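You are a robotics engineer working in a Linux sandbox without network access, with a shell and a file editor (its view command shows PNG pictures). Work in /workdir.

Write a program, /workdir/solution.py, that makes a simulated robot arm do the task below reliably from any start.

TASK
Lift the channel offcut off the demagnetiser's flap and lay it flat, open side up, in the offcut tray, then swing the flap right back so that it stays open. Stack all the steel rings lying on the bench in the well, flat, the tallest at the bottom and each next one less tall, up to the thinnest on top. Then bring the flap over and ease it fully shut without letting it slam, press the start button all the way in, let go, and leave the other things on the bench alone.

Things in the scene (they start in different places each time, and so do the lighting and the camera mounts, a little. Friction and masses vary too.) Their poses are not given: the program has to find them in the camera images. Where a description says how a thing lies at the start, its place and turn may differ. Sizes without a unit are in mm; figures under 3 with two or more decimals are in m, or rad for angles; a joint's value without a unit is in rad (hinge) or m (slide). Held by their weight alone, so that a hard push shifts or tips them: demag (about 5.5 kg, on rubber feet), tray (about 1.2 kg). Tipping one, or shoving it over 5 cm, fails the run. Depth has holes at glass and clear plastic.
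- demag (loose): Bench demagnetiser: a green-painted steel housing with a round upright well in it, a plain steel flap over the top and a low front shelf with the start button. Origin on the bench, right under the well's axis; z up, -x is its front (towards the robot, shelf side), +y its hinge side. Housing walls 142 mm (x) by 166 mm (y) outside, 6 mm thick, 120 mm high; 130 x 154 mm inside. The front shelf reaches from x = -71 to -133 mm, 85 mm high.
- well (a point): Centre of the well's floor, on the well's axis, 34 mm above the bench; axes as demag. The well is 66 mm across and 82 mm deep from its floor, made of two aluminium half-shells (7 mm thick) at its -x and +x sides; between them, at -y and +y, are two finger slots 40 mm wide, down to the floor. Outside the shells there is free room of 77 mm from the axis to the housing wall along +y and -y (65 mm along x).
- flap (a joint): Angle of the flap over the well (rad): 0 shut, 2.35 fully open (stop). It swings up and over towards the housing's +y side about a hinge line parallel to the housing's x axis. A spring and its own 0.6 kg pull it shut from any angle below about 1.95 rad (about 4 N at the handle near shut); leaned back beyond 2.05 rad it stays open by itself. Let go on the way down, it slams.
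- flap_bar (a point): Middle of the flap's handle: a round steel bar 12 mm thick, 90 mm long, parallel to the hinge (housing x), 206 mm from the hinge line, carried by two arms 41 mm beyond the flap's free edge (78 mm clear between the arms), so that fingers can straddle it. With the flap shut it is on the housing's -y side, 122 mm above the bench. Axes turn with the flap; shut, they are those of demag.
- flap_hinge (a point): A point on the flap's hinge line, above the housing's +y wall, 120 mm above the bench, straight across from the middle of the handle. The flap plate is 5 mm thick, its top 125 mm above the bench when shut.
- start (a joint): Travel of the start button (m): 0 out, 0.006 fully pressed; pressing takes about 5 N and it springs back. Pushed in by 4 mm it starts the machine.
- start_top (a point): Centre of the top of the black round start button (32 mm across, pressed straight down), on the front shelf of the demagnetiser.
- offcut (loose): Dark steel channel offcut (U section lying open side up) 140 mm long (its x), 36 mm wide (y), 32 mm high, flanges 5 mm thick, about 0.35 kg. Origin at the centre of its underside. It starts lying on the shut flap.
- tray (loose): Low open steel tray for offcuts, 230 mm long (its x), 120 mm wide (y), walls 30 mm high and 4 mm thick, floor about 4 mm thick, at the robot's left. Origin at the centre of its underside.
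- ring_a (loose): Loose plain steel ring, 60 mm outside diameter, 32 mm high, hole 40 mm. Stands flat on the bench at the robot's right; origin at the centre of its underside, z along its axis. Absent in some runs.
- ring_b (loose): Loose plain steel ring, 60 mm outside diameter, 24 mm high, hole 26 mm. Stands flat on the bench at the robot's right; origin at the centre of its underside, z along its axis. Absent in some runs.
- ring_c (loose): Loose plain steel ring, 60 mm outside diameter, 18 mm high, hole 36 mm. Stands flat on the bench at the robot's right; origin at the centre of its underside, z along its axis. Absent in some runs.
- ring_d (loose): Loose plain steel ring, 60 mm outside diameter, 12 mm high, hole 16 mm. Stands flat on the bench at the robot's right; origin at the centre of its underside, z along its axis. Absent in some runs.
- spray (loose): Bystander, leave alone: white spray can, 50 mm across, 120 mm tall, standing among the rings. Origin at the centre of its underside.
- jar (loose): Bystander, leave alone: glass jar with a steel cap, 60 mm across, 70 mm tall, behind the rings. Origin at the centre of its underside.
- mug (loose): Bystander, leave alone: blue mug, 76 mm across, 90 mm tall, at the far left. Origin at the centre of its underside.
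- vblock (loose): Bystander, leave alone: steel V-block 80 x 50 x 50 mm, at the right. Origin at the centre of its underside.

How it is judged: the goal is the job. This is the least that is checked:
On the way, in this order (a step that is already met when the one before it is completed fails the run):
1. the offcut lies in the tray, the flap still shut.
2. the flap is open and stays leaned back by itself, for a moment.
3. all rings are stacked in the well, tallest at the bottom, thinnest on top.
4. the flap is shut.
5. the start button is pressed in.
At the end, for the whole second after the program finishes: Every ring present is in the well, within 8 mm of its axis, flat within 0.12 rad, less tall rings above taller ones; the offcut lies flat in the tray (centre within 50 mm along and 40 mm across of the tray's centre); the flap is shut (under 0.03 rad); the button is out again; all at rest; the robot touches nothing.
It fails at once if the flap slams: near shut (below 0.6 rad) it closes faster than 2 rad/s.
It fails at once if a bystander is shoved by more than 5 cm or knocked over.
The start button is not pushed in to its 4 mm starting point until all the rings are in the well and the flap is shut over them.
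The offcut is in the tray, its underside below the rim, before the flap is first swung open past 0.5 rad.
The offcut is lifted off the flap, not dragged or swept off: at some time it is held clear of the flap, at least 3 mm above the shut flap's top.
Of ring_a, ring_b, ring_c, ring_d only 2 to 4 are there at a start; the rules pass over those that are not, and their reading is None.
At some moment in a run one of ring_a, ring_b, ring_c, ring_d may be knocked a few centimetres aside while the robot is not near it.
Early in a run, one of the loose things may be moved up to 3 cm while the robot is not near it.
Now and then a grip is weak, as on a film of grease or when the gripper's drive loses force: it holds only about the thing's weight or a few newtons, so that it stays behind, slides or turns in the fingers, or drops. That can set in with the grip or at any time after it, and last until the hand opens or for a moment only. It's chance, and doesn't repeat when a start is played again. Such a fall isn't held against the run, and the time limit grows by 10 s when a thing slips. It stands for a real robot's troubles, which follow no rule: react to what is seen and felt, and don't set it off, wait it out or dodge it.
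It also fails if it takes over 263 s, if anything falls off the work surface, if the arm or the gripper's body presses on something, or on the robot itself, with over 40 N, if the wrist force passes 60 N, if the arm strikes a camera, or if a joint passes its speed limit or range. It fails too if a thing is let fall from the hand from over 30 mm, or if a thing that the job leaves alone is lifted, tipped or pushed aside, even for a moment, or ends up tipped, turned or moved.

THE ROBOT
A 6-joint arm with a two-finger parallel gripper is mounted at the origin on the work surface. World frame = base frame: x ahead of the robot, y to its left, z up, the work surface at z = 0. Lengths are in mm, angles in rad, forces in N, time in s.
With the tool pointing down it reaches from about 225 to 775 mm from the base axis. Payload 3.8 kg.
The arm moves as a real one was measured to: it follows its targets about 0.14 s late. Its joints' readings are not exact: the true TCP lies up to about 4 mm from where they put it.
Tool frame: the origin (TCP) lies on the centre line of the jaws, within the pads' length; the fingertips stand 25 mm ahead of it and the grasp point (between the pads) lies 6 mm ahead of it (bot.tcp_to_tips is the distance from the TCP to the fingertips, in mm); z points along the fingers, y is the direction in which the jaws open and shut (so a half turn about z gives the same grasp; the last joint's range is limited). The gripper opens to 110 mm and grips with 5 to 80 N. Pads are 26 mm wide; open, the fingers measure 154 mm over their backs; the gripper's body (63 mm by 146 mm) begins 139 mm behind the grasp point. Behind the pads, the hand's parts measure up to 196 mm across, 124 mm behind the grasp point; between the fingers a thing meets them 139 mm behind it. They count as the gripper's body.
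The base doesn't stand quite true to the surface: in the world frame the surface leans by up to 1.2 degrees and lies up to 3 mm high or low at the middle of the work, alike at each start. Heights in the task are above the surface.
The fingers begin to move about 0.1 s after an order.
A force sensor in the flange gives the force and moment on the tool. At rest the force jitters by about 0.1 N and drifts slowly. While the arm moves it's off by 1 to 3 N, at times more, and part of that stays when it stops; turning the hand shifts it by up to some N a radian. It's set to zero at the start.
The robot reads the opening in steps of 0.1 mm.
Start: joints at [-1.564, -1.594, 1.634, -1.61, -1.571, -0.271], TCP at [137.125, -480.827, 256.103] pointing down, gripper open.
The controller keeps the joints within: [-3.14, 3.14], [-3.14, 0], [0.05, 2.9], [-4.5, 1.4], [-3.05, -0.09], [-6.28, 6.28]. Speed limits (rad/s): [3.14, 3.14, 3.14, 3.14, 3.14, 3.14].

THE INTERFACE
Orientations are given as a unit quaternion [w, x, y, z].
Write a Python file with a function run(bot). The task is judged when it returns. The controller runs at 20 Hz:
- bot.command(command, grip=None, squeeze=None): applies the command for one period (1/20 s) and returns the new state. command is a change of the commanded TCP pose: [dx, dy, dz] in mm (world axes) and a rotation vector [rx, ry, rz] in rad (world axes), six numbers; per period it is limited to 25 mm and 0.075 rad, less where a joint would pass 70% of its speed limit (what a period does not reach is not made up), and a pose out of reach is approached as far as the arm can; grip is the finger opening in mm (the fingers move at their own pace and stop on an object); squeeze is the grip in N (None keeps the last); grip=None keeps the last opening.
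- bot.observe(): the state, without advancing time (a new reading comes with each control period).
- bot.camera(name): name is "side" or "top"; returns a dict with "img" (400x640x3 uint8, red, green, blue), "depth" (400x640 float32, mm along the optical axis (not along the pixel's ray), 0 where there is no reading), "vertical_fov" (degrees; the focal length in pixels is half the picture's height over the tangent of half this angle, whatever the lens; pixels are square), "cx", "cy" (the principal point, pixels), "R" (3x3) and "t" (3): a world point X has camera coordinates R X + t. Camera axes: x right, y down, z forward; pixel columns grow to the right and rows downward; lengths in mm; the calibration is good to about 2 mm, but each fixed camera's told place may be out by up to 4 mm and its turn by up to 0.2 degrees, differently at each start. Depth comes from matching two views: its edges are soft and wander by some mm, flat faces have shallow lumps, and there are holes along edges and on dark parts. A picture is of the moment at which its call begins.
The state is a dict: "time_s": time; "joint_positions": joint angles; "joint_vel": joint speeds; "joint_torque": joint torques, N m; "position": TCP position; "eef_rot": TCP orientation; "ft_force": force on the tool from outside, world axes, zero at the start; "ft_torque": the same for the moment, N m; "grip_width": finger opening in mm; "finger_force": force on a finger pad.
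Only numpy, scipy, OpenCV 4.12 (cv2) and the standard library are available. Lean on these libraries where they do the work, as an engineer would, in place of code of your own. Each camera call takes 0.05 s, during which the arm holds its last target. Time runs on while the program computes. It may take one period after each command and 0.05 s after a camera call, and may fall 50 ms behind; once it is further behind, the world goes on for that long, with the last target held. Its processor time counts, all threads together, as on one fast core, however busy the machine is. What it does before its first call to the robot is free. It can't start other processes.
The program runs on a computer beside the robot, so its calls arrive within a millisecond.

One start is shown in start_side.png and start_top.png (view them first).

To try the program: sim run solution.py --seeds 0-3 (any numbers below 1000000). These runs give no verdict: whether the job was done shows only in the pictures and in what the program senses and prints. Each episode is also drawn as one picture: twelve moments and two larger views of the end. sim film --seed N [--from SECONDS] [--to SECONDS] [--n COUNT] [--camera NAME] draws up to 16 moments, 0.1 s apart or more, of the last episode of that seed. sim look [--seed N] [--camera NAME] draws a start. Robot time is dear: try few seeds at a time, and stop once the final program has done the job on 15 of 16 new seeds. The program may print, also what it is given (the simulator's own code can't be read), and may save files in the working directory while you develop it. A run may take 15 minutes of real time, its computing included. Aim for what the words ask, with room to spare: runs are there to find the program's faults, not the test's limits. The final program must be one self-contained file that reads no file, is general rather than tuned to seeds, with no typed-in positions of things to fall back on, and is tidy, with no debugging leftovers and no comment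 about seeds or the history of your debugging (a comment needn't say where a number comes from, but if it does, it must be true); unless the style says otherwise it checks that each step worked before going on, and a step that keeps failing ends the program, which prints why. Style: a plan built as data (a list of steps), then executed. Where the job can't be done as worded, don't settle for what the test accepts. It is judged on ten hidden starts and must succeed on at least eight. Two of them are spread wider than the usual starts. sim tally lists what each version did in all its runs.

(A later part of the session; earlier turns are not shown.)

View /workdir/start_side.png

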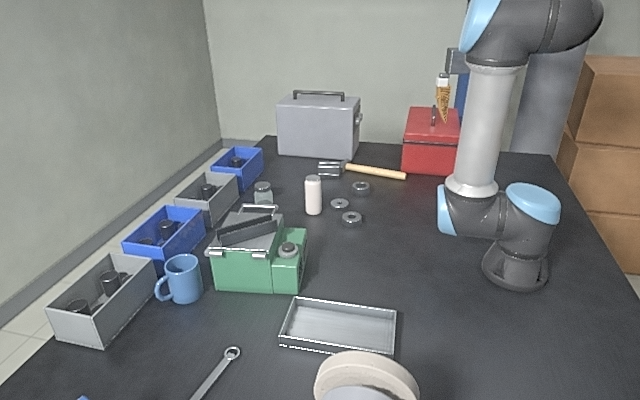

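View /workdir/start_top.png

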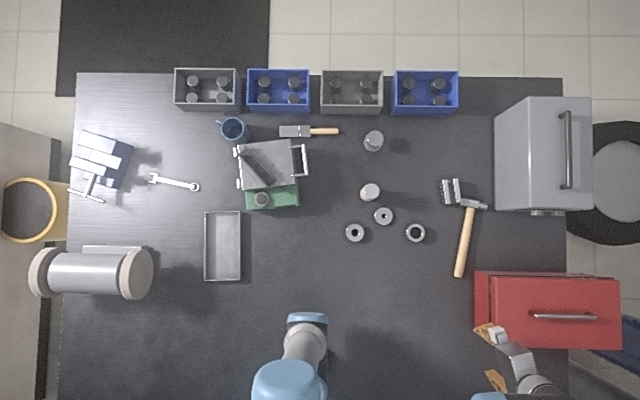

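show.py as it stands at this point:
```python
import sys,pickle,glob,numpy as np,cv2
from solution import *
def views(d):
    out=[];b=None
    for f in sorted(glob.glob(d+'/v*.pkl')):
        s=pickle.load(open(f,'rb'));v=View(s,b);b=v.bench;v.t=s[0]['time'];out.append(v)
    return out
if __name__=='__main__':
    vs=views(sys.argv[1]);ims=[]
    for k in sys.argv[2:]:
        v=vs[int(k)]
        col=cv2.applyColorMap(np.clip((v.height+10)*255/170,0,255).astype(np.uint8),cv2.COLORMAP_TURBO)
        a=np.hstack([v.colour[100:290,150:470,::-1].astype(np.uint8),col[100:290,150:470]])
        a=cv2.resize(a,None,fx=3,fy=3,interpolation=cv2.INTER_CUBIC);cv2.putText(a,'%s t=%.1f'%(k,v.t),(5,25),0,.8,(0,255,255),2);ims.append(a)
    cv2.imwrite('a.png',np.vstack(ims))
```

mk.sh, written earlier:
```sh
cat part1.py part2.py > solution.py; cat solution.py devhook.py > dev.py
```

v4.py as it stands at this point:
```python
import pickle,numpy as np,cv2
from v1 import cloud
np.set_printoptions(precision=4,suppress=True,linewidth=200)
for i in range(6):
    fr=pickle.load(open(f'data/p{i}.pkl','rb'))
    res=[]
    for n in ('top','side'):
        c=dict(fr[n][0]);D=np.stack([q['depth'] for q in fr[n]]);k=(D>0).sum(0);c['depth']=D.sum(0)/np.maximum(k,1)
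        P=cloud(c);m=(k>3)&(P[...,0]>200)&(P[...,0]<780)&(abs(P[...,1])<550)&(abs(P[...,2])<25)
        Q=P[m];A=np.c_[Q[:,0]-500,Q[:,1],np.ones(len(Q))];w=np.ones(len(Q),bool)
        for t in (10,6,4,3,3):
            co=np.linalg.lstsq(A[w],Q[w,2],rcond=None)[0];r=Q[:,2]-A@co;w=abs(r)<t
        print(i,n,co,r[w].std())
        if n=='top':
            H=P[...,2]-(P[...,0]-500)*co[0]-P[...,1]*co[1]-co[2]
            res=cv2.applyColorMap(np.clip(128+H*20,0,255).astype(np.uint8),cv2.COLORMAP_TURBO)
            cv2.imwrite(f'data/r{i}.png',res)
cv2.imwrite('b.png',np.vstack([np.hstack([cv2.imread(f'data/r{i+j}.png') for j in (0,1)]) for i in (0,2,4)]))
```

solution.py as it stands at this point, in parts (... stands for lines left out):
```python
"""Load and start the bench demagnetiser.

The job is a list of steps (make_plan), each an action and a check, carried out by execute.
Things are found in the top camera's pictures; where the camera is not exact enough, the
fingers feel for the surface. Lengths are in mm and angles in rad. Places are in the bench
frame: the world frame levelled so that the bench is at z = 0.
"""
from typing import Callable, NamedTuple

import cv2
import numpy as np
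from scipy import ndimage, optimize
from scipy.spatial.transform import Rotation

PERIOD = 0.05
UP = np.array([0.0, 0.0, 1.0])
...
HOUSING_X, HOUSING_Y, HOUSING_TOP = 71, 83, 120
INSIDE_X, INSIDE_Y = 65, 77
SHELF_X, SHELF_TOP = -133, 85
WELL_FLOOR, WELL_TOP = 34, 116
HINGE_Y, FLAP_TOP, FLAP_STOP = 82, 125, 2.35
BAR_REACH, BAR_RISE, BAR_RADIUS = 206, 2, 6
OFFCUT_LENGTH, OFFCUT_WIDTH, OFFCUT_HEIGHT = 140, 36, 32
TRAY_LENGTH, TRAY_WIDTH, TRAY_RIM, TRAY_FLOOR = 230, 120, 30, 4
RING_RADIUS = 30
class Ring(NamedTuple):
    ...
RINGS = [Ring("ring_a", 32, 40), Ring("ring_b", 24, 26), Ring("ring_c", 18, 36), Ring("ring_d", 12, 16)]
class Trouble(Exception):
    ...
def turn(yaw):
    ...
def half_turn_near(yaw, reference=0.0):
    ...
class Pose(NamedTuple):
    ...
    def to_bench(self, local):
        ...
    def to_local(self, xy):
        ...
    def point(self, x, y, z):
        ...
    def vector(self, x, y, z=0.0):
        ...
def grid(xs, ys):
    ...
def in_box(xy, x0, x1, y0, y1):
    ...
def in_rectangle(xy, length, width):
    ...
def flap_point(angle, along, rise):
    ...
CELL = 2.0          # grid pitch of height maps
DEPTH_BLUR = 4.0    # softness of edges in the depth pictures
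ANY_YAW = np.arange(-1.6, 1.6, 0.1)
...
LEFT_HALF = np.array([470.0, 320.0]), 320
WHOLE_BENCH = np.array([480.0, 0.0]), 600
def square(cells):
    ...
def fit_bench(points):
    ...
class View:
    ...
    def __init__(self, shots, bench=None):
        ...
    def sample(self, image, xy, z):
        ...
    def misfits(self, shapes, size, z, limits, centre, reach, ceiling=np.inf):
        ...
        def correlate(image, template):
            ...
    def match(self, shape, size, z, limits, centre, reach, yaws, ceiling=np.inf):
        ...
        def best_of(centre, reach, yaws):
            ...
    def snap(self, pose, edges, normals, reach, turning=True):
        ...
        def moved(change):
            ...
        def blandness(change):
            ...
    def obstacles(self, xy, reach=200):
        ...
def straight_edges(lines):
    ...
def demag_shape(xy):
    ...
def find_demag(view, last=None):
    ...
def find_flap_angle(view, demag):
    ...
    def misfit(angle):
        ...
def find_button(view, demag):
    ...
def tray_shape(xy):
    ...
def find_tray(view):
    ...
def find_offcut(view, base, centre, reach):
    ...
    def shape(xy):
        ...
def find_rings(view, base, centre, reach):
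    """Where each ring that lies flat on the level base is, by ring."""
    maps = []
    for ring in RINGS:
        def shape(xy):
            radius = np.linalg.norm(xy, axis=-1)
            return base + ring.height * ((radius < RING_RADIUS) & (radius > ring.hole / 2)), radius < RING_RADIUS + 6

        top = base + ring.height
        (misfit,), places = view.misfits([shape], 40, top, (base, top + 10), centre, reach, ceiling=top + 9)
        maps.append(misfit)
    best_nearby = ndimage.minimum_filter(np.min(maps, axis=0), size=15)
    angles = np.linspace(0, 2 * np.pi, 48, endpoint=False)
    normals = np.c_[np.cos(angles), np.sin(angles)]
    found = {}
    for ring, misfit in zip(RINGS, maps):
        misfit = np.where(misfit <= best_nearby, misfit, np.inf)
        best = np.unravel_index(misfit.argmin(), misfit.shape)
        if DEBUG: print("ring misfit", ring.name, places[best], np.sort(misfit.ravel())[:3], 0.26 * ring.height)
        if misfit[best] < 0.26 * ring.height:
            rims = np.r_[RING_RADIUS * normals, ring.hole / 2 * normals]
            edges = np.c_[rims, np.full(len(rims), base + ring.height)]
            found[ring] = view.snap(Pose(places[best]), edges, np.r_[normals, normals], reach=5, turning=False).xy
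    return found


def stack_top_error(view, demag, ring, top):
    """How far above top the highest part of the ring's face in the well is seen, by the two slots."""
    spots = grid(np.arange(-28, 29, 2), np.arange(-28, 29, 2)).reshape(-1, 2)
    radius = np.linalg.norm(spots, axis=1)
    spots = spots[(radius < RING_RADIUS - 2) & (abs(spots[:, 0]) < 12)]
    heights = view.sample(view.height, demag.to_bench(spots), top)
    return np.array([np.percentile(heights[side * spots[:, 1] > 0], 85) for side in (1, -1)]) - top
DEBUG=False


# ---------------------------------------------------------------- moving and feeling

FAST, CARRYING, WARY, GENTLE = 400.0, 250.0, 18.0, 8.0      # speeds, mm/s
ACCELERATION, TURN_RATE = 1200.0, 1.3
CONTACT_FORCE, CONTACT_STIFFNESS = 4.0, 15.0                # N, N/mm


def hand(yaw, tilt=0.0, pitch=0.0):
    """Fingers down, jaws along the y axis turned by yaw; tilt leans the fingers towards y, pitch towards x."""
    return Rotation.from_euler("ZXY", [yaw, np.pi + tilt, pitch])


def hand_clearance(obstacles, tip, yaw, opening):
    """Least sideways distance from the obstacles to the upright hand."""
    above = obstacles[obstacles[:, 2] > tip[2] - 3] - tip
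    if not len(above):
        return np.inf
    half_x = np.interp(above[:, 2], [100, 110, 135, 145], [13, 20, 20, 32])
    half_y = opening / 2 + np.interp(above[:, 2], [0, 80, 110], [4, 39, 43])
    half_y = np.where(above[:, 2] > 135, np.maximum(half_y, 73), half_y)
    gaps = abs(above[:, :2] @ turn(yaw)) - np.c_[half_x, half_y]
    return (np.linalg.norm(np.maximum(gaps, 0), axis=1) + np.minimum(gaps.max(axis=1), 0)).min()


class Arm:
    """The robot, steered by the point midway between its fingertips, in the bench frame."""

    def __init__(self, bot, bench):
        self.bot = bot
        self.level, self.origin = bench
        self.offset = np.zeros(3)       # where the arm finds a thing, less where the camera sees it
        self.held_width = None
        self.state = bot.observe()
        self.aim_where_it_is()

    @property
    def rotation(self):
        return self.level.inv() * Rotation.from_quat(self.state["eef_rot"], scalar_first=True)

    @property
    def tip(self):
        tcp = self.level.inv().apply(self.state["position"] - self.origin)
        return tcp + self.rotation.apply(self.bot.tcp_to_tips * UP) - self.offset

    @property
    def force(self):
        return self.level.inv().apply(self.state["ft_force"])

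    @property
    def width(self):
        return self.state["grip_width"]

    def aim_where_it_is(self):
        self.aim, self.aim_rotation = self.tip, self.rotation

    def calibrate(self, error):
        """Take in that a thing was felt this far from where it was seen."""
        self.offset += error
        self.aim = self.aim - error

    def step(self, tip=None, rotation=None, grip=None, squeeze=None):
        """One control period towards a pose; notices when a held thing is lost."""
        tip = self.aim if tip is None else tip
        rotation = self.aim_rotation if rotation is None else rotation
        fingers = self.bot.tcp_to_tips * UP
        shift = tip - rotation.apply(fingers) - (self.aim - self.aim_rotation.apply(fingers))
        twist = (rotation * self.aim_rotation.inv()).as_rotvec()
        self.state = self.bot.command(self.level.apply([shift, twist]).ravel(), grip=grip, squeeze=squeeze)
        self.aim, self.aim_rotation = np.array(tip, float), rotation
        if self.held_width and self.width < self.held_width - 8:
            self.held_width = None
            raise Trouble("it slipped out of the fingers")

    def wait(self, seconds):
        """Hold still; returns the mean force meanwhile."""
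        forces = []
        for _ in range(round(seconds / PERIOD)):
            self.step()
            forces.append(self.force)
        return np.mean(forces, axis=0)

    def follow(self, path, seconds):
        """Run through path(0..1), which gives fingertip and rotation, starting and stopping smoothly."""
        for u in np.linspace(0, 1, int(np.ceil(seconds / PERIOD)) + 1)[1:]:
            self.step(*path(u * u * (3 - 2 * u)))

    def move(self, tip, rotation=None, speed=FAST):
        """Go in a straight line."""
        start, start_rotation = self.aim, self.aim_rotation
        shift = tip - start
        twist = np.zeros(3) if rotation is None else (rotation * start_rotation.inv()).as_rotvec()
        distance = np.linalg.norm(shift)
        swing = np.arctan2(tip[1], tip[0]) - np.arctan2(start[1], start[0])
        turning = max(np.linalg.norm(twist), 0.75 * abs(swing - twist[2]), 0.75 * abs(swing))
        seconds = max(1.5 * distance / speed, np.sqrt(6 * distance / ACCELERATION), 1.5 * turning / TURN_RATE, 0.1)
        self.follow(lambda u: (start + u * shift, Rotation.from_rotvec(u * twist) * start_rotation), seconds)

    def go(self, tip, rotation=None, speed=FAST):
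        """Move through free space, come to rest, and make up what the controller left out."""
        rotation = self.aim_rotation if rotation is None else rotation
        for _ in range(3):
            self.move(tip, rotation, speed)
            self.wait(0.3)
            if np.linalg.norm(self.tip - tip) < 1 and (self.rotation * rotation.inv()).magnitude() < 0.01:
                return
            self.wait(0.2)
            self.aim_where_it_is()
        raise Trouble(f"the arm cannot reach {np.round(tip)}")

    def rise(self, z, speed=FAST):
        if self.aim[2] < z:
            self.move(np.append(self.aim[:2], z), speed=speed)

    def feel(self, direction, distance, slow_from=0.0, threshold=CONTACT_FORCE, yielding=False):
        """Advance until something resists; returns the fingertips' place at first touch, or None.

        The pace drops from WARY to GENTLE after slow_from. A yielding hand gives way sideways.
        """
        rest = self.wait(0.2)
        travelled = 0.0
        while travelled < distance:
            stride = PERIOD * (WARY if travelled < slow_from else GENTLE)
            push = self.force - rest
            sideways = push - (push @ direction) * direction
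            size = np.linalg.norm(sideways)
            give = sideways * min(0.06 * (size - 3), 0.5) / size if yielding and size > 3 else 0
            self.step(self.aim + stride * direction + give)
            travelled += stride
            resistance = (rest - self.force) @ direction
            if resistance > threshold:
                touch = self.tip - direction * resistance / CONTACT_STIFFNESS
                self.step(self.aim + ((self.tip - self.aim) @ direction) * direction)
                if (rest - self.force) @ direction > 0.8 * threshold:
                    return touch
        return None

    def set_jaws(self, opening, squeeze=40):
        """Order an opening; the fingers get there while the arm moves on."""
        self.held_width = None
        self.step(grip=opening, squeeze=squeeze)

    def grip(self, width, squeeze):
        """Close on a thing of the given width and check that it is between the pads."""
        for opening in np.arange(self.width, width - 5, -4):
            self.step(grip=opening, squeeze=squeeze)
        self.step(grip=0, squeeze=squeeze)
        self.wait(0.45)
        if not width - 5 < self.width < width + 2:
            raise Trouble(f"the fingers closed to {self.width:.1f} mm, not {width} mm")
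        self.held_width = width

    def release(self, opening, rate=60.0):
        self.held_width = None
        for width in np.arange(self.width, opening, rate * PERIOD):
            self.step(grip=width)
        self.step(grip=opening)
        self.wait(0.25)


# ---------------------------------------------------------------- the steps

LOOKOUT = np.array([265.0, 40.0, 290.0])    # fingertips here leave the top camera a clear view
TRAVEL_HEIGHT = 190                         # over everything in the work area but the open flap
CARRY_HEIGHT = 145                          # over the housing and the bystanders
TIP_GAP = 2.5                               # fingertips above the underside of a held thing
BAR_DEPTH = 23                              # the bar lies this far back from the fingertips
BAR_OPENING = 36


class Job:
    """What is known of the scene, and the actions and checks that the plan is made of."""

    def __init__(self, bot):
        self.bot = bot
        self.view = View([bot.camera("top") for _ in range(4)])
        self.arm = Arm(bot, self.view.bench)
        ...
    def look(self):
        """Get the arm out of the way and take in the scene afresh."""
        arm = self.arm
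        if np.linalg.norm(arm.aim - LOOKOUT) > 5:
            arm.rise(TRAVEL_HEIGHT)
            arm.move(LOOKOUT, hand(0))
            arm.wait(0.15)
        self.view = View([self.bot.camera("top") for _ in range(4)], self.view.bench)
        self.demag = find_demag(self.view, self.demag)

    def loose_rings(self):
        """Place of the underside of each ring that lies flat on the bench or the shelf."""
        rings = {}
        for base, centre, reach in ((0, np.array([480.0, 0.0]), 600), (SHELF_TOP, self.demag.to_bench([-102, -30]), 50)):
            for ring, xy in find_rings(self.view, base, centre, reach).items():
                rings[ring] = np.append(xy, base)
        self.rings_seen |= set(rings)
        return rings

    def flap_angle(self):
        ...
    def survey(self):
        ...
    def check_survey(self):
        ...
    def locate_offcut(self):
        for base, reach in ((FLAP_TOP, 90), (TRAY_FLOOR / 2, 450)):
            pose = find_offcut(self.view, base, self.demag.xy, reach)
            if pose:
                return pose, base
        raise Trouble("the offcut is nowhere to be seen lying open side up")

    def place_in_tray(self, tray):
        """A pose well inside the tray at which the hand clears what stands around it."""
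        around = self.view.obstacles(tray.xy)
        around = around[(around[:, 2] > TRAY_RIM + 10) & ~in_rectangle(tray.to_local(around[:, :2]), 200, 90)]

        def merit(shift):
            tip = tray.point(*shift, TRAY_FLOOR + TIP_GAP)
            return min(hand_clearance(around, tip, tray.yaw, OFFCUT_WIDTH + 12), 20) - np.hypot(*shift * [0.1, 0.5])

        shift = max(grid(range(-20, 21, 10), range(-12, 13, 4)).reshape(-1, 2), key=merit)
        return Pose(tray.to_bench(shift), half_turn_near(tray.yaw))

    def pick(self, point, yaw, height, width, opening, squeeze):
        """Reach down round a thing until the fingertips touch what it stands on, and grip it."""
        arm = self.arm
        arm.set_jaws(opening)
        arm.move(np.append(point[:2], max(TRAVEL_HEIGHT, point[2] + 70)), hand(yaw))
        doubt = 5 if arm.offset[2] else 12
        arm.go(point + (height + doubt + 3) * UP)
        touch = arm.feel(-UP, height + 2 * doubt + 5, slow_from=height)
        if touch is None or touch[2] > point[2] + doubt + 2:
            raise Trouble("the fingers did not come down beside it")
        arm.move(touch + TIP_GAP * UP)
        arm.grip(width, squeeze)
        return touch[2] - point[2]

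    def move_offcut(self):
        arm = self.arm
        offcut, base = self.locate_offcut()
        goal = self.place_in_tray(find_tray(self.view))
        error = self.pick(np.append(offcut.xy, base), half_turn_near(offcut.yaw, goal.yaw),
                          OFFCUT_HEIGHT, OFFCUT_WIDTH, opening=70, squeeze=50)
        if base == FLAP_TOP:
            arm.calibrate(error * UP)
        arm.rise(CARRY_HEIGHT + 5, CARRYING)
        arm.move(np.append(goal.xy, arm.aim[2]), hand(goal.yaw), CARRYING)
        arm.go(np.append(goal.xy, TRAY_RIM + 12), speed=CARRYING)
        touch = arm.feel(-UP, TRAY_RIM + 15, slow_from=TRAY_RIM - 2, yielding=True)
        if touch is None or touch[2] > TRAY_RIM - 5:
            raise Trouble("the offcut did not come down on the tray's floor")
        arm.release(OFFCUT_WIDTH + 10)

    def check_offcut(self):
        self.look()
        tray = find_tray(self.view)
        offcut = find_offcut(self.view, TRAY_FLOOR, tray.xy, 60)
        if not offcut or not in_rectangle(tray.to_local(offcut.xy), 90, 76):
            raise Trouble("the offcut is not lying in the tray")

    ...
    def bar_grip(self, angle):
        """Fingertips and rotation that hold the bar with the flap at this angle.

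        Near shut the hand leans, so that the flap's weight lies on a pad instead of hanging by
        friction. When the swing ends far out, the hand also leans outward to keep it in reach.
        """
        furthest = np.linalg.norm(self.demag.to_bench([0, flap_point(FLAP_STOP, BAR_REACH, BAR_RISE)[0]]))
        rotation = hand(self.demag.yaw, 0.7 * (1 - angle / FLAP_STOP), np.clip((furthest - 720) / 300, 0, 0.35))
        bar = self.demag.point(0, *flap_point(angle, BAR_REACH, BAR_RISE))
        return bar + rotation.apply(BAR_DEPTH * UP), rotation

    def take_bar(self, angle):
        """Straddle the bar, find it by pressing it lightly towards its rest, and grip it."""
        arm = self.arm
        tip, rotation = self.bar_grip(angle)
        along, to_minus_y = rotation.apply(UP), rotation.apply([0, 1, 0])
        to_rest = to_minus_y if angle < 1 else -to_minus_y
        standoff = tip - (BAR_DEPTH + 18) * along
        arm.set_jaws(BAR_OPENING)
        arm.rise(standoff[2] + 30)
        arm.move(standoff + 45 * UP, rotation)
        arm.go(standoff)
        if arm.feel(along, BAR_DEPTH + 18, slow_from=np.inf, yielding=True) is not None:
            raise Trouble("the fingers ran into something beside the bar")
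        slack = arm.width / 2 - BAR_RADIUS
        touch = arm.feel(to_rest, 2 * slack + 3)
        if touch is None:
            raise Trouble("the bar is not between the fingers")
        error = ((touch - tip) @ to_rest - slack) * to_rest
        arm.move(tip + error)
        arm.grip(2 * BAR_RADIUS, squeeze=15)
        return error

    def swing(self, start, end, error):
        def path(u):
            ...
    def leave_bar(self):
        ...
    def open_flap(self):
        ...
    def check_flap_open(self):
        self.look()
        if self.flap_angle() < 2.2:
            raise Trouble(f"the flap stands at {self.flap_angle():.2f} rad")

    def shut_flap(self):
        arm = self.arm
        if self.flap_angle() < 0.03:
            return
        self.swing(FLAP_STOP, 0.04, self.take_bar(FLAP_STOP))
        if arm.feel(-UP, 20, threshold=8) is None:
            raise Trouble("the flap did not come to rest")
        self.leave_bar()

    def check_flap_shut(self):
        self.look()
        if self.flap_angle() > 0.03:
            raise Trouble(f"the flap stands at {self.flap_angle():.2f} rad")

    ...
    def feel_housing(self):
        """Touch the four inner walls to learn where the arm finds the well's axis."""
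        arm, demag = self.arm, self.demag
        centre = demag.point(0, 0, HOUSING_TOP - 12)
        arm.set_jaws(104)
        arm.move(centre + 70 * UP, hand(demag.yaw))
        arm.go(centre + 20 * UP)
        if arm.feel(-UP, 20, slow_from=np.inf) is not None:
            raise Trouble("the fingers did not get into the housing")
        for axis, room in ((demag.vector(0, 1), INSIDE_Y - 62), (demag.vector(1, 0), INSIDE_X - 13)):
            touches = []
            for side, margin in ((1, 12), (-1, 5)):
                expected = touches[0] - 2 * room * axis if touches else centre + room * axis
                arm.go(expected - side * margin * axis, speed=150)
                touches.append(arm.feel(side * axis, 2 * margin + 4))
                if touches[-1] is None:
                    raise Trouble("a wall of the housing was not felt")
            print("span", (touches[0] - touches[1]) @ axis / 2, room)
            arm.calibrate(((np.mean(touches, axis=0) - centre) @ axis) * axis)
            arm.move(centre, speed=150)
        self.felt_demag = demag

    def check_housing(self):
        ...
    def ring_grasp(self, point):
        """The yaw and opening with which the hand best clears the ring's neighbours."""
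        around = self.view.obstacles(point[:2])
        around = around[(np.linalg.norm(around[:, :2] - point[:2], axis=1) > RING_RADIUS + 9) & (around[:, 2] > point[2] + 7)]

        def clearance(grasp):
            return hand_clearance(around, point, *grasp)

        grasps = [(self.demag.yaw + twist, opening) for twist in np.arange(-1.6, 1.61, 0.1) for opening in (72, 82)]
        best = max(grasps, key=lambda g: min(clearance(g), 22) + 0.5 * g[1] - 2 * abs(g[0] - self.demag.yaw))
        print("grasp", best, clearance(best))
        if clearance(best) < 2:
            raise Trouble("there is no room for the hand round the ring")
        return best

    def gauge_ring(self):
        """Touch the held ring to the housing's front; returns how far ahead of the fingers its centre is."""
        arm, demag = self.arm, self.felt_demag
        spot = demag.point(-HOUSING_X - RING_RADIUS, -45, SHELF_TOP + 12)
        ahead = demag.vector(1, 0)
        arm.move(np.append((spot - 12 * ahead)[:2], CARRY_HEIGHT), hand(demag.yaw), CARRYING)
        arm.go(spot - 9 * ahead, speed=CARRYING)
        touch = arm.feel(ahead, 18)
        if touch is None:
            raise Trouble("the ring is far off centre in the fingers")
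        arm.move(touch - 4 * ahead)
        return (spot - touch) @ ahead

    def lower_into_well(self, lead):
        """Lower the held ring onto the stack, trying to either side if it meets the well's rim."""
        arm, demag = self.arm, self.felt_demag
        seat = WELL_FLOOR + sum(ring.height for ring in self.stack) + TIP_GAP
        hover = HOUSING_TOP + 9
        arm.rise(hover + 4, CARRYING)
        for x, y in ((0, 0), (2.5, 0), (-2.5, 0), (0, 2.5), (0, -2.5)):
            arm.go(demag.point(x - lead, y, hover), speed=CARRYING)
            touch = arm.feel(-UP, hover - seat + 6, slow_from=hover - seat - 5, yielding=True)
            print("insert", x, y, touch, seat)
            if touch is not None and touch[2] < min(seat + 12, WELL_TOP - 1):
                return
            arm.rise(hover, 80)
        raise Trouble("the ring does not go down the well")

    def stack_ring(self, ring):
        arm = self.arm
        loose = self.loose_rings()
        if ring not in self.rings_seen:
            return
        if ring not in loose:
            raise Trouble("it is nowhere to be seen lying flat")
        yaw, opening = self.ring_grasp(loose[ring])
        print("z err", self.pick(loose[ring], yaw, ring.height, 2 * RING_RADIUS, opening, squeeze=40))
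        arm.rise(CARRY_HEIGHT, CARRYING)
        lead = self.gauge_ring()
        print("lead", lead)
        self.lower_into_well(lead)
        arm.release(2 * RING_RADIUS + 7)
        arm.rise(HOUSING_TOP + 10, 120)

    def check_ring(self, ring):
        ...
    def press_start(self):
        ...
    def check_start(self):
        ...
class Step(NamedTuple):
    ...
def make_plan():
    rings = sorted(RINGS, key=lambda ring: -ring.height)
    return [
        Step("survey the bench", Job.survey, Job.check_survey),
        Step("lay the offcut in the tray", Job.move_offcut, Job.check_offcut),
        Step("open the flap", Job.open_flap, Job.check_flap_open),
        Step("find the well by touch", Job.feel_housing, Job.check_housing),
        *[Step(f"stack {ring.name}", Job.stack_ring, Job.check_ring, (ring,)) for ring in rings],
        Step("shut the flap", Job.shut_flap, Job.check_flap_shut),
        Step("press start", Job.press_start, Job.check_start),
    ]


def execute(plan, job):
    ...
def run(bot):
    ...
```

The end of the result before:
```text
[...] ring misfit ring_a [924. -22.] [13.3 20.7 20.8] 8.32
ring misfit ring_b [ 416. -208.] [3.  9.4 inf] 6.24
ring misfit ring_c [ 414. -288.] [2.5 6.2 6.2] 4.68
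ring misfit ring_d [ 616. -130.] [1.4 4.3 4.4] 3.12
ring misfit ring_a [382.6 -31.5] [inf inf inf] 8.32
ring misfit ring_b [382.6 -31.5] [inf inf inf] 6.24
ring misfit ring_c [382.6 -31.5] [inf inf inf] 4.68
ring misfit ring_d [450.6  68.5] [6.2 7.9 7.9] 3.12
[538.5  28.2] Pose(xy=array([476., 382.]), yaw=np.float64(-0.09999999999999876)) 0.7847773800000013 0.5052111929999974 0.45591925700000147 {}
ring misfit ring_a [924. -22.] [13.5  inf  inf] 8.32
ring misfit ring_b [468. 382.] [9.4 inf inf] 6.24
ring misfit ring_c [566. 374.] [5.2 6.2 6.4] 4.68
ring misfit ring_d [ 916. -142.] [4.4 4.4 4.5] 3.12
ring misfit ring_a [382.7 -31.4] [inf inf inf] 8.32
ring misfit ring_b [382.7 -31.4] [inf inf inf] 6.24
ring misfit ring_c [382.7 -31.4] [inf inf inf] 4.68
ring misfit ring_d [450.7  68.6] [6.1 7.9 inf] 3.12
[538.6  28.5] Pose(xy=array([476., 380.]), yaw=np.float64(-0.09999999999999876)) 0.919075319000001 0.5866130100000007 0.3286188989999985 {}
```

```bash
cd /workdir; python3 - <<'E'
s=open('part1.py').read()
a=s.index('    angles = np.linspace(0, 2 * np.pi, 48')
s=s[:a]+'''    angles = np.linspace(0, 2 * np.pi, 48, endpoint=False)
    circle = np.c_[np.cos(angles), np.sin(angles)]
    found = {}
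    for ring, misfit in zip(RINGS, maps):
        top = base + ring.height
        rims = np.r_[RING_RADIUS * circle, ring.hole / 2 * circle]
        candidates = (misfit <= best_nearby) & (misfit < 0.28 * ring.height)
        for xy in places[candidates][np.argsort(misfit[candidates])]:
            face, around = (view.sample(view.height, xy + radius * circle, top) - base
                            for radius in ((RING_RADIUS + ring.hole / 2) / 2, RING_RADIUS + 11))
            if np.percentile(face, 10) > 0.5 * ring.height and np.median(around) < 0.25 * ring.height:
                edges = np.c_[rims, np.full(len(rims), top)]
                found[ring] = view.snap(Pose(xy), edges, np.r_[circle, circle], reach=5, turning=False).xy
                break
    return found


def ring_is_seated(view, demag, top):
    """Whether a level face shows in the well at the height top, towards each of the two slots."""
    spots = grid(np.arange(-10, 11, 2), np.arange(2, RING_RADIUS - 2, 2))
    faces = [np.percentile(view.sample(view.height, demag.to_bench(side * spots), top), 85) for side in (1, -1)]
    print("seated", np.array(faces) - top)
    return all(top - 10 < face < top + 4 for face in faces)
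'''
open('part1.py','w').write(s)

s=open('part2.py').read()
a=s.index('def hand_clearance');b=s.index('class Arm')
s=s[:a]+'''def hand_clearance(obstacles, tip, rotation, opening):
    """Least sideways distance from the obstacles to the hand."""
    local = rotation.inv().apply(obstacles - tip)
    local = local[local[:, 2] < 3]
    if not len(local):
        return np.inf
    behind_tips = -local[:, 2]
    half_x = np.interp(behind_tips, [100, 110, 135, 145], [PAD_HALF_WIDTH, 20, 20, 32])
    half_y = opening / 2 + np.interp(behind_tips, [0, 80, 110], [4, 39, 43])
    half_y = np.where(behind_tips > 135, np.maximum(half_y, 73), half_y)
    gaps = abs(local[:, :2]) - np.c_[half_x, half_y]
    return (np.linalg.norm(np.maximum(gaps, 0), axis=1) + np.minimum(gaps.max(axis=1), 0)).min()


'''+s[b:]
s=s.replace('''CONTACT_FORCE, CONTACT_STIFFNESS = 4.0, 15.0                # N, N/mm
''','''CONTACT_FORCE, CONTACT_STIFFNESS = 4.0, 15.0                # N, N/mm
PAD_HALF_WIDTH = 13
''')
s=s[:s.index('# ---------------------------------------------------------------- the steps')]
open('part2.py','w').write(s)
E
cat > part3.py <<'E'
# ---------------------------------------------------------------- the steps

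LOOKOUT = np.array([265.0, 40.0, 290.0])    # fingertips here leave the top camera a clear view
TRAVEL_HEIGHT = 190                         # over everything in the work area but the open flap
CARRY_HEIGHT = 148                          # over the housing and the bystanders
TIP_GAP = 2.5                               # fingertips above the underside of a held thing
BAR_DEPTH = 23                              # the bar lies this far back from the fingertips
BAR_OPENING = 36
BAR_GIVE = 2.5                              # a pad yields this much before the bar is felt
GAUGE_Y = -48                               # a stretch of the shelf well away from the button


class Job:
    """What is known of the scene, and the actions and checks that the plan is made of."""

    def __init__(self, bot):
        self.bot = bot
        self.view = View([bot.camera("top") for _ in range(4)])
        self.arm = Arm(bot, self.view.bench)
        self.demag = None
        self.felt_demag = None      # its pose when the walls were last touched
        self.picked_at = None       # fingertips and rotation with which the held thing was taken
        self.rings_seen = set()
        self.stack = []

    # Looking and recovering

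    def look(self):
        """Get the arm out of the way and take in the scene afresh."""
        arm = self.arm
        if np.linalg.norm(arm.aim - LOOKOUT) > 5:
            arm.rise(TRAVEL_HEIGHT)
            arm.go(LOOKOUT, hand(0))
        self.view = View([self.bot.camera("top") for _ in range(4)], self.view.bench)
        self.demag = find_demag(self.view, self.demag)

    def loose_rings(self):
        """Place of the underside of each ring that lies flat on the bench or the shelf."""
        rings = {}
        for base, area in ((0, WHOLE_BENCH), (SHELF_TOP, (self.demag.to_bench([-102, -30]), 50))):
            rings |= {ring: np.append(xy, base) for ring, xy in find_rings(self.view, base, *area).items()}
        self.rings_seen |= set(rings)
        return rings

    def flap_angle(self):
        return find_flap_angle(self.view, self.demag)

    def check_survey(self):
        find_tray(self.view)
        self.locate_offcut()
        self.loose_rings()

    def recover(self):
        """After trouble: put back what is held, get the fingers clear and look again."""
        arm = self.arm
        if arm.held_width and self.picked_at:
            with suppress(Trouble):
                tip, rotation = self.picked_at
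                arm.rise(CARRY_HEIGHT, 100)
                arm.move(np.append(tip[:2], arm.aim[2]), rotation, CARRYING)
                arm.go(np.append(tip[:2], min(tip[2] + 35, arm.aim[2])), speed=CARRYING)
                arm.feel(-UP, 45, slow_from=30)
        self.picked_at = None
        if arm.held_width or arm.state["finger_force"] > 3:
            arm.release(arm.width + 10, rate=15)
        self.back_off()
        self.look()

    def back_off(self):
        if np.linalg.norm(self.arm.aim - LOOKOUT) > 5:
            self.arm.move(self.arm.aim - self.arm.aim_rotation.apply(60 * UP), speed=120)

    # Picking and putting

    def pick(self, point, yaw, height, width, opening):
        """Reach down round a thing until the fingertips touch what it stands on, and grip it.

        Returns how much higher that surface was felt than it was expected.
        """
        arm = self.arm
        arm.set_jaws(opening)
        arm.move(np.append(point[:2], max(TRAVEL_HEIGHT, point[2] + 70)), hand(yaw))
        doubt = 6 if arm.offset[2] else 13
        arm.go(point + (height + doubt + 2) * UP)
        touch = arm.feel(-UP, height + 2 * doubt + 4, slow_from=height)
        if touch is None or touch[2] > point[2] + doubt + 2:
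            raise Trouble("the fingers did not come down beside it")
        arm.move(touch + TIP_GAP * UP)
        arm.grip(width, squeeze=35)
        self.picked_at = arm.aim, arm.aim_rotation
        return touch[2] - point[2]

    def let_go(self, opening):
        self.picked_at = None
        self.arm.release(opening)

    # The offcut

    def locate_offcut(self):
        for base, area in ((FLAP_TOP, (self.demag.xy, 90)), (TRAY_FLOOR / 2, LEFT_HALF)):
            pose = find_offcut(self.view, base, *area)
            if pose:
                return pose, base
        raise Trouble("the offcut is nowhere to be seen lying open side up")

    def offcut_is_in(self, tray):
        offcut = find_offcut(self.view, TRAY_FLOOR, tray.xy, 60)
        return offcut and in_rectangle(tray.to_local(offcut.xy), 80, 64) and abs(half_turn_near(offcut.yaw - tray.yaw)) < 0.5

    def place_in_tray(self, tray):
        """A pose well inside the tray at which the hand clears what stands around it."""
        around = self.view.obstacles(tray.xy)
        around = around[(around[:, 2] > TRAY_RIM + 10) & ~in_rectangle(tray.to_local(around[:, :2]), 200, 90)]

        def merit(shift):
            tip = tray.point(*shift, TRAY_FLOOR + TIP_GAP)
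            return min(hand_clearance(around, tip, hand(tray.yaw), OFFCUT_WIDTH + 10), 20) - np.hypot(*shift * [0.1, 0.5])

        shift = max(grid(range(-20, 21, 10), range(-12, 13, 4)).reshape(-1, 2), key=merit)
        print("tray shift", shift, merit(shift))
        return Pose(tray.to_bench(shift), half_turn_near(tray.yaw))

    def move_offcut(self):
        arm = self.arm
        tray = find_tray(self.view)
        if self.offcut_is_in(tray):
            return
        offcut, base = self.locate_offcut()
        goal = self.place_in_tray(tray)
        error = self.pick(np.append(offcut.xy, base), half_turn_near(offcut.yaw, goal.yaw), OFFCUT_HEIGHT, OFFCUT_WIDTH, 70)
        if base == FLAP_TOP:
            arm.calibrate(error * UP)
        arm.rise(CARRY_HEIGHT, CARRYING)
        arm.move(np.append(goal.xy, arm.aim[2]), hand(goal.yaw), CARRYING)
        arm.go(np.append(goal.xy, TRAY_RIM + 14), speed=CARRYING)
        touch = arm.feel(-UP, TRAY_RIM + 18, slow_from=TRAY_RIM, threshold=9, yielding=True)
        if touch is None or touch[2] > TRAY_RIM - 5:
            raise Trouble("the offcut did not come down on the tray's floor")
        self.let_go(OFFCUT_WIDTH + 10)
        arm.rise(TRAY_RIM + 15, 120)

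    def check_offcut(self):
        self.look()
        if not self.offcut_is_in(find_tray(self.view)):
            raise Trouble("the offcut is not lying in the tray")

    # The flap

    def bar_grip(self, angle, lean):
        """Fingertips and rotation that hold the bar with the flap at this angle.

        Near shut the hand leans, so that the flap's weight lies on a pad instead of hanging by
        friction. When the swing ends far out, the hand also pitches outward to keep it in reach.
        """
        furthest = np.linalg.norm(self.demag.to_bench([0, flap_point(FLAP_STOP, BAR_REACH, BAR_RISE)[0]]))
        rotation = hand(self.demag.yaw, lean * (1 - angle / FLAP_STOP), np.clip((furthest - 720) / 300, 0, 0.35))
        bar = self.demag.point(0, *flap_point(angle, BAR_REACH, BAR_RISE))
        return bar + rotation.apply(BAR_DEPTH * UP), rotation

    def choose_lean(self):
        """The greatest lean at which the hand stays clear of what stands beside the handle."""
        around = self.view.obstacles(self.bar_grip(0, 0)[0][:2], 300)
        around = around[~in_box(self.demag.to_local(around[:, :2]), -145, 85, -140, 300)]
        print("lean clearance", hand_clearance(around, *self.bar_grip(0, 0.7), BAR_OPENING))
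        return max((0.7, 0.55, 0.4, 0.2), key=lambda lean: min(hand_clearance(around, *self.bar_grip(0, lean), BAR_OPENING), 30))

    def take_bar(self, angle, lean):
        """Straddle the bar, find it by pressing it lightly towards its rest, and grip it.

        Returns how far from its expected place, along the jaws, the bar was.
        """
        arm = self.arm
        tip, rotation = self.bar_grip(angle, lean)
        along, to_rest = rotation.apply([UP, [0, 1 if angle < np.pi / 2 else -1, 0]])
        standoff = tip - (BAR_DEPTH + 16) * along
        arm.set_jaws(BAR_OPENING)
        arm.rise(standoff[2] + 30)
        arm.move(standoff + 45 * UP, rotation)
        arm.go(standoff)
        if arm.feel(along, BAR_DEPTH + 16, slow_from=np.inf, threshold=6, yielding=True) is not None:
            raise Trouble("the fingers ran into something beside the bar")
        slack = arm.width / 2 - BAR_RADIUS + BAR_GIVE
        touch = arm.feel(to_rest, 2 * slack)
        if touch is None:
            raise Trouble("the bar is not between the fingers")
        error = ((touch - tip) @ to_rest - slack) * to_rest
        print("bar error", error)
        arm.move(tip + error)
        arm.grip(2 * BAR_RADIUS, squeeze=15)
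        return error

    def swing(self, start, end, lean):
        """Lead the held bar along its arc, blending out where the hand starts off the arc."""
        off_arc = self.arm.aim - self.bar_grip(start, lean)[0]

        def path(u):
            tip, rotation = self.bar_grip(start + u * (end - start), lean)
            return tip + max(1 - 3 * u, 0) * off_arc, rotation

        self.arm.follow(path, 2.8 * abs(end - start))

    def leave_bar(self):
        self.arm.release(BAR_OPENING - 6, rate=15)
        self.back_off()

    def open_flap(self):
        if self.flap_angle() > 2.2:
            return
        lean = self.choose_lean()
        error = self.take_bar(0, lean)
        across = self.demag.vector(0, 1)
        self.arm.calibrate(across * (error @ across) / np.cos(lean) ** 2)
        self.swing(0, FLAP_STOP - 0.02, lean)
        self.leave_bar()

    def check_flap_open(self):
        self.look()
        if self.flap_angle() <= 2.2:
            raise Trouble(f"the flap stands at {self.flap_angle():.2f} rad")

    def shut_flap(self):
        if self.loose_rings():
            raise Trouble("there is still a ring outside the well")
        if self.flap_angle() < 0.03:
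            return
        lean = self.choose_lean()
        self.take_bar(FLAP_STOP, lean)
        self.swing(FLAP_STOP, 0.04, lean)
        if self.arm.feel(-UP, 25, threshold=8) is None:
            raise Trouble("the flap did not come to rest")
        self.leave_bar()

    def check_flap_shut(self):
        self.look()
        if self.flap_angle() >= 0.03:
            raise Trouble(f"the flap stands at {self.flap_angle():.2f} rad")

    # The well

    def feel_housing(self):
        """Touch the four inner walls to learn where the arm finds the well's axis."""
        arm, demag = self.arm, self.demag
        seen = demag.point(0, 0, HOUSING_TOP - 12)
        centre = seen
        arm.set_jaws(104)
        arm.move(centre + 70 * UP, hand(demag.yaw))
        arm.go(centre + 20 * UP)
        if arm.feel(-UP, 20, slow_from=np.inf) is not None:
            raise Trouble("the fingers did not get into the housing")
        for axis, room, doubt in ((demag.vector(0, 1), INSIDE_Y - 60, 9), (demag.vector(1, 0), INSIDE_X - PAD_HALF_WIDTH, 16)):
            touches = []
            for side in (1, -1):
                arm.go(centre + side * (room - doubt) * axis, speed=150)
                touch = arm.feel(side * axis, 2 * doubt + 4, slow_from=doubt - 8)
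                if touch is None:
                    raise Trouble("a wall of the housing was not felt")
                touches.append(centre + ((touch - centre) @ axis - side * room) * axis)
                centre, doubt = np.mean(touches, axis=0), 4
            print("walls disagree", np.linalg.norm(touches[0] - touches[1]))
            if np.linalg.norm(touches[0] - touches[1]) > 4:
                raise Trouble("the housing's walls were not felt their known distance apart")
            arm.move(centre, speed=150)
        arm.calibrate(centre - seen)
        self.felt_demag = demag

    def demag_has_moved(self):
        felt, now = self.felt_demag, self.demag
        return np.linalg.norm(now.xy - felt.xy) > 2.5 or abs(now.yaw - felt.yaw) > 0.03

    def check_housing(self):
        self.look()
        if self.demag_has_moved():
            raise Trouble("the demagnetiser moved meanwhile")

    # The rings

    def stack_height(self):
        return WELL_FLOOR + sum(ring.height for ring in self.stack)

    def ring_grasp(self, point):
        """The yaw and opening with which the hand best clears the ring's neighbours."""
        around = self.view.obstacles(point[:2])
        around = around[(np.linalg.norm(around[:, :2] - point[:2], axis=1) > RING_RADIUS + 9) & (around[:, 2] > point[2] + 7)]

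        def clearance(yaw, opening):
            return hand_clearance(around, point, hand(yaw), opening)

        grasps = [(self.demag.yaw + twist, opening) for twist in np.arange(-1.6, 1.61, 0.1) for opening in (72, 82)]
        best = max(grasps, key=lambda g: min(clearance(*g), 22) + 0.4 * g[1] - 2 * abs(g[0] - self.demag.yaw))
        print("grasp", point, np.array(best), clearance(*best))
        if clearance(*best) < 2:
            raise Trouble("there is no room for the hand round the ring")
        return best

    def gauge_ring(self, ring):
        """Touch the held ring to the shelf and the housing's front to learn how it sits in the fingers.

        Returns how far its centre is ahead of the fingers.
        """
        arm, demag = self.arm, self.felt_demag
        ahead = demag.vector(1, 0)
        against_wall = demag.point(-HOUSING_X - RING_RADIUS, GAUGE_Y, SHELF_TOP + TIP_GAP)
        spot = against_wall - 10 * ahead
        arm.move(np.append(spot[:2], CARRY_HEIGHT), hand(demag.yaw), CARRYING)
        arm.go(spot + (ring.height + 2) * UP, speed=CARRYING)
        touch = arm.feel(-UP, ring.height + 8, slow_from=ring.height - 2)
        if touch is None:
            raise Trouble("the shelf was not felt under the ring")
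        print("hang", touch[2] - spot[2])
        if touch[2] > spot[2] + 3.5:
            self.let_go(2 * RING_RADIUS + 10)
            raise Trouble("the ring has slid or turned in the fingers")
        arm.move(touch + 4 * UP + 2 * ahead)
        touch = arm.feel(ahead, 15)
        if touch is None:
            raise Trouble("the ring is far off centre in the fingers")
        arm.move(touch - 4 * ahead)
        return (against_wall - touch) @ ahead

    def lower_into_well(self, lead):
        """Lower the held ring onto the stack, trying to either side if it meets the well's rim."""
        arm, demag = self.arm, self.felt_demag
        seat = self.stack_height() + TIP_GAP
        hover = HOUSING_TOP + 9
        arm.rise(hover + 4, CARRYING)
        for x, y in ((0, 0), (2.5, 0), (-2.5, 0), (0, 2.5), (0, -2.5)):
            arm.go(demag.point(x - lead, y, hover), speed=CARRYING)
            touch = arm.feel(-UP, hover - seat + 6, slow_from=hover - seat - 5, yielding=True)
            print("insert", x, y, touch, seat)
            if touch is not None and touch[2] < min(seat + 15, WELL_TOP - 1):
                return
            arm.rise(hover, 60)
        raise Trouble("the ring does not go down the well")

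    def stack_ring(self, ring):
        arm = self.arm
        if self.demag_has_moved():
            self.feel_housing()
            self.check_housing()
        loose = self.loose_rings()
        if ring not in self.rings_seen:
            return
        if ring not in loose:
            if ring_is_seated(self.view, self.demag, self.stack_height() + ring.height):
                return
            raise Trouble("it is nowhere to be seen lying flat")
        yaw, opening = self.ring_grasp(loose[ring])
        print("z err", self.pick(loose[ring], yaw, ring.height, 2 * RING_RADIUS, opening))
        arm.rise(CARRY_HEIGHT, CARRYING)
        lead = self.gauge_ring(ring)
        print("lead", lead)
        self.lower_into_well(lead)
        self.let_go(2 * RING_RADIUS + 7)
        arm.rise(HOUSING_TOP + 10, 120)

    def check_ring(self, ring):
        if ring not in self.rings_seen:
            return "not there"
        self.look()
        if not ring_is_seated(self.view, self.demag, self.stack_height() + ring.height):
            raise Trouble("it is not lying flat on top of the stack")
        self.stack.append(ring)

    # The button

    def press_start(self):
        """Press until the button's spring gives way to its hard stop."""
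        arm = self.arm
        button = self.demag.point(*find_button(self.view, self.demag))
        arm.set_jaws(0)
        arm.move(np.append(button[:2], TRAVEL_HEIGHT), hand(self.demag.yaw))
        arm.go(button + 8 * UP)
        stop = arm.feel(-UP, 22, threshold=12)
        arm.wait(0.3)
        print("button", button, stop)
        if stop is None or stop[2] > button[2] - 4:
            raise Trouble("the button did not go in")
        arm.rise(button[2] + 15, 40)
        self.button_top = button[2]

    def check_start(self):
        self.look()
        print("button after", find_button(self.view, self.demag))
        if find_button(self.view, self.demag)[2] < self.button_top - 3:
            raise Trouble("the button has not come back out")


# ---------------------------------------------------------------- the plan

class Step(NamedTuple):
    name: str
    act: Callable
    check: Callable
    args: tuple = ()
    tries: int = 4


def make_plan():
    tallest_first = sorted(RINGS, key=lambda ring: -ring.height)
    return [
        Step("survey the bench", Job.look, Job.check_survey),
        Step("lay the offcut in the tray", Job.move_offcut, Job.check_offcut),
        Step("open the flap", Job.open_flap, Job.check_flap_open),
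        Step("find the well by touch", Job.feel_housing, Job.check_housing),
        *[Step(f"stack {ring.name}", Job.stack_ring, Job.check_ring, (ring,), tries=5) for ring in tallest_first],
        Step("shut the flap", Job.shut_flap, Job.check_flap_shut),
        Step("press start", Job.press_start, Job.check_start),
    ]


def execute(plan, job):
    """Carry out each step until its check passes; stop at a step that keeps failing."""
    def report(step, text):
        print(f"{job.arm.state['time_s']:5.1f} s  {step.name}: {text}", job.arm.offset)

    for step in plan:
        for _ in range(step.tries):
            try:
                step.act(job, *step.args)
                report(step, step.check(job, *step.args) or "done")
                break
            except Trouble as trouble:
                reason = str(trouble)
                report(step, reason)
                with suppress(Trouble):
                    job.recover()
        else:
            print(f"Stopped: could not {step.name} in {step.tries} tries, because {reason}.")
            return
    print("Finished.")


def run(bot):
    execute(make_plan(), Job(bot))
E
sed -i 's/^from typing/from contextlib import suppress\nfrom typing/' part1.py
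echo 'cat part1.py part2.py part3.py > solution.py; cat solution.py devhook.py > dev.py' > mk.sh; sh mk.sh
python3 - <<'E'
from show import *
np.set_printoptions(precision=1,suppress=True,linewidth=200)
for v in [View(pickle.load(open(f'data/p{i}.pkl','rb'))['top']) for i in range(6)]+views('data/run_473168109'):
    print([r.name for r in find_rings(v,0,*WHOLE_BENCH)])
E
sim run dev.py --seeds 1-4
```

```text
['ring_a', 'ring_c']
['ring_a', 'ring_d']
['ring_a', 'ring_b', 'ring_c']
['ring_b', 'ring_c', 'ring_d']
['ring_a', 'ring_b', 'ring_c', 'ring_d']
['ring_b', 'ring_c', 'ring_d']
['ring_b', 'ring_c', 'ring_d']
['ring_b', 'ring_c', 'ring_d']
['ring_b', 'ring_c', 'ring_d']
['ring_b', 'ring_c', 'ring_d']
['ring_b', 'ring_c', 'ring_d']
['ring_c', 'ring_d']
['ring_d']
[]
[]
[]
seed 1: ran (139.43 s, 2.38 s of it while the program computed)
  peaks (forces smoothed over 0.04 s; joint_speed as a share of its limit): {'wrist_N': 16.81, 'joint_speed': 0.56}
  printed:
    data/run_598694293
    offcut 125 2.665839
      3.4 s  survey the bench: done [0. 0. 0.]
    offcut 4 6.5087433
    offcut 125 2.665839
    tray shift [0. 0.] 20.0
    offcut 4 4.7886558
     22.5 s  lay the offcut in the tray: done [ 0.    0.   -0.11]
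    lean clearance 91.97930388324953
    bar error [ 0.2  -1.09 -0.93]
     42.4 s  open the flap: done [ 0.34 -1.86 -0.11]
    walls disagree 0.3655256127989512
    walls disagree 0.46825510367740736
     58.8 s  find the well by touch: done [ 7.7  -2.13 -0.11]
    grasp [ 417. -112.    0.] [ 0.18 82.  ] 94.42436433518219
    z err 0.305803338921567
    hang 1.0054420639220751
    lead -0.7922825813423912
    insert 0 0 [626.55  92.52  37.9 ] 36.5
    seated [-5.12 -5.59]
     84.0 s  stack ring_a: done [ 7.7  -2.13 -0.11]
     84.0 s  stack ring_b: not there [ 7.7  -2.13 -0.11]
     84.0 s  stack ring_c: not there [ 7.7  -2.13 -0.11]
    grasp [595.26 -29.95   0.  ] [ 1.78 82.  ] 14.694338305030193
    z err 0.7423017228503612
    hang 0.9017500344220934
    lead -2.934081322429905
    insert 0 0 [628.76  92.89  69.65] 68.5
    seated [ 0.31 -0.77]
    107.4 s  stack ring_d: done [ 7.7  -2.13 -0.11]
    lean clearance 93.75532048285596
    bar error [-0.23  1.29 -0.  ]
    129.7 s  shut the flap: done [ 7.7  -2.13 -0.11]
    button [517.25 102.95 106.81] [517.56 102.94 101.05]
    button after [-105.01   30.22  106.59]
    137.8 s  press start: done [ 7.7  -2.13 -0.11]
    Finished.
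seed 2: ran (158.27 s, 2.38 s of it while the program computed)
  peaks (forces smoothed over 0.04 s; joint_speed as a share of its limit): {'wrist_N': 15.64, 'joint_speed': 0.57}
  printed:
    data/run_603574327
    offcut 125 2.930673
      3.4 s  survey the bench: done [0. 0. 0.]
    offcut 4 6.8979626
    offcut 125 2.930673
    tray shift [0. 0.] 20.0
    offcut 4 4.5192304
     21.4 s  lay the offcut in the tray: done [ 0.   0.  -5.4]
    lean clearance 122.1320029643479
    bar error [0.17 1.05 0.9 ]
     40.5 s  open the flap: done [ 0.29  1.8  -5.4 ]
    walls disagree 0.15917346147231426
    walls disagree 0.4406545585143131
     55.4 s  find the well by touch: done [-1.58  1.23 -5.4 ]
    grasp [ 329.1  -370.96    0.  ] [ 1.24 82.  ] 22.203194609716398
    z err 0.48054782985058714
    hang 0.9753202938208858
    lead -4.536953807430902
    insert 0 0 [514.57 138.39  37.34] 36.5
    seated [-4.64 -6.67]
     83.7 s  stack ring_a: done [-1.58  1.23 -5.4 ]
    grasp [ 431.5  -209.37    0.  ] [-0.16 82.  ] 62.72583402736015
    z err 0.34215482566319333
    hang 1.2296749048581432
    lead 1.6337321797286457
    insert 0 0 [508.32 139.39  69.61] 68.5
    seated [-0.82 -0.48]
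    106.5 s  stack ring_b: done [-1.58  1.23 -5.4 ]
    grasp [563.23 -13.87   0.  ] [-0.86 82.  ] 25.24936326159829
    z err 0.19346298642246584
    hang 0.952852295082053
    lead 1.9322602732522798
    insert 0 0 [508.1  139.43  93.37] 92.5
    seated [-1.89 -2.68]
    126.4 s  stack ring_c: done [-1.58  1.23 -5.4 ]
    126.4 s  stack ring_d: not there [-1.58  1.23 -5.4 ]
    lean clearance 122.76645082824463
    bar error [ 0.26  1.57 -0.  ]
    148.6 s  shut the flap: done [-1.58  1.23 -5.4 ]
    button [410.34 182.8  108.67] [410.6  182.85 101.5 ]
    button after [-105.76   28.23  107.41]
    156.6 s  press start: done [-1.58  1.23 -5.4 ]
    Finished.
seed 3: ran (139.79 s, 2.39 s of it while the program computed)
  peaks (forces smoothed over 0.04 s; joint_speed as a share of its limit): {'wrist_N': 17.61, 'joint_speed': 0.57}
  printed:
    data/run_623492985
    offcut 125 3.4710946
      3.4 s  survey the bench: done [0. 0. 0.]
    offcut 4 6.3207407
    offcut 125 3.4710946
    tray shift [0. 0.] 20.0
    offcut 4 4.6112556
     21.2 s  lay the offcut in the tray: done [0.   0.   2.31]
    lean clearance 133.44262493996695
    bar error [-0.05  1.5   1.27]
     40.5 s  open the flap: done [-0.09  2.57  2.31]
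    walls disagree 0.5706546947394885
    walls disagree 0.3383727494903085
     56.2 s  find the well by touch: done [1.68 2.44 2.31]
    grasp [ 644.   -277.13    0.  ] [-0.77 82.  ] 23.480293280396097
    z err -0.15024297674785803
    hang 0.9459570836605451
    lead 1.419819612779094
    insert 0 0 [545.13 197.8   37.79] 36.5
    seated [-2.7  -5.78]
     83.6 s  stack ring_a: done [1.68 2.44 2.31]
     83.6 s  stack ring_b: not there [1.68 2.44 2.31]
    grasp [ 493.62 -326.5     0.  ] [ 0.53 82.  ] 23.471130793012662
    z err -0.4341815698785941
    hang 0.9656628962959388
    lead -1.7046697270807463
    insert 0 0 [548.42 197.96  69.88] 68.5
    seated [-1.76 -2.46]
    107.9 s  stack ring_c: done [1.68 2.44 2.31]
    107.9 s  stack ring_d: not there [1.68 2.44 2.31]
    lean clearance 133.46091204083723
    bar error [-0.04  1.17 -0.  ]
    130.3 s  shut the flap: done [1.68 2.44 2.31]
    button [439.67 221.7  106.53] [439.97 221.79 101.62]
    button after [-106.68   26.67  105.92]
    138.2 s  press start: done [1.68 2.44 2.31]
    Finished.
seed 4: ran (161.37 s, 2.57 s of it while the program computed)
  peaks (forces smoothed over 0.04 s; joint_speed as a share of its limit): {'wrist_N': 16.19, 'joint_speed': 0.56}
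  printed:
    data/run_810362489
    offcut 125 2.4524367
      3.4 s  survey the bench: done [0. 0. 0.]
    offcut 4 6.6619177
    offcut 125 2.4524367
    tray shift [20.  0.] 17.958152552843597
    offcut 4 5.103376
     21.7 s  lay the offcut in the tray: done [0.   0.   6.79]
    lean clearance 128.38669147747626
    bar error [ 0.1  -0.55 -0.47]
     41.8 s  open the flap: done [ 0.18 -0.94  6.79]
    walls disagree 0.43120270033038216
    walls disagree 0.2865897423214308
     58.1 s  find the well by touch: done [1.76 0.37 6.79]
     58.1 s  stack ring_a: not there [1.76 0.37 6.79]
    grasp [ 576.36 -388.91    0.  ] [-0.21 82.  ] 23.166490919655633
    z err 1.7730069967947706
    hang 1.2464643592743414
    lead 2.02885980986908
    insert 0 0 [644.9 148.2  37.8] 36.5
    seated [ 0.11 -0.07]
     85.0 s  stack ring_b: done [1.76 0.37 6.79]
    grasp [ 465.84 -142.95    0.  ] [ 0.19 82.  ] 38.97952284490179
    z err 0.6549645268401633
    hang 1.0123794544065987
    lead -0.16158986612543108
    insert 0 0 [647.13 148.62  61.76] 60.5
    seated [-3.02 -3.08]
    107.6 s  stack ring_c: done [1.76 0.37 6.79]
    grasp [ 668.32 -165.8     0.  ] [ 0.19 82.  ] 23.951603727136316
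    z err 1.2250506979833757
    hang 1.0401404873447717
    lead 1.131317865226874
    insert 0 0 [646.   148.39  79.67] 78.5
    seated [-0.86  0.63]
    128.9 s  stack ring_d: done [1.76 0.37 6.79]
    lean clearance 127.90679313158212
    bar error [-0.17  0.88 -0.  ]
    151.4 s  shut the flap: done [1.76 0.37 6.79]
    button [539.09 158.98 107.47] [539.4  159.01 101.38]
    button after [-104.58   27.96  107.69]
    159.7 s  press start: done [1.76 0.37 6.79]
    Finished.
seed 1 drawn, picture: /workdir/pics/film_13_1.png
seed 2 drawn, picture: /workdir/pics/film_13_2.png
seed 3 drawn, picture: /workdir/pics/film_13_3.png
seed 4 drawn, picture: /workdir/pics/film_13_4.png
4 run
```

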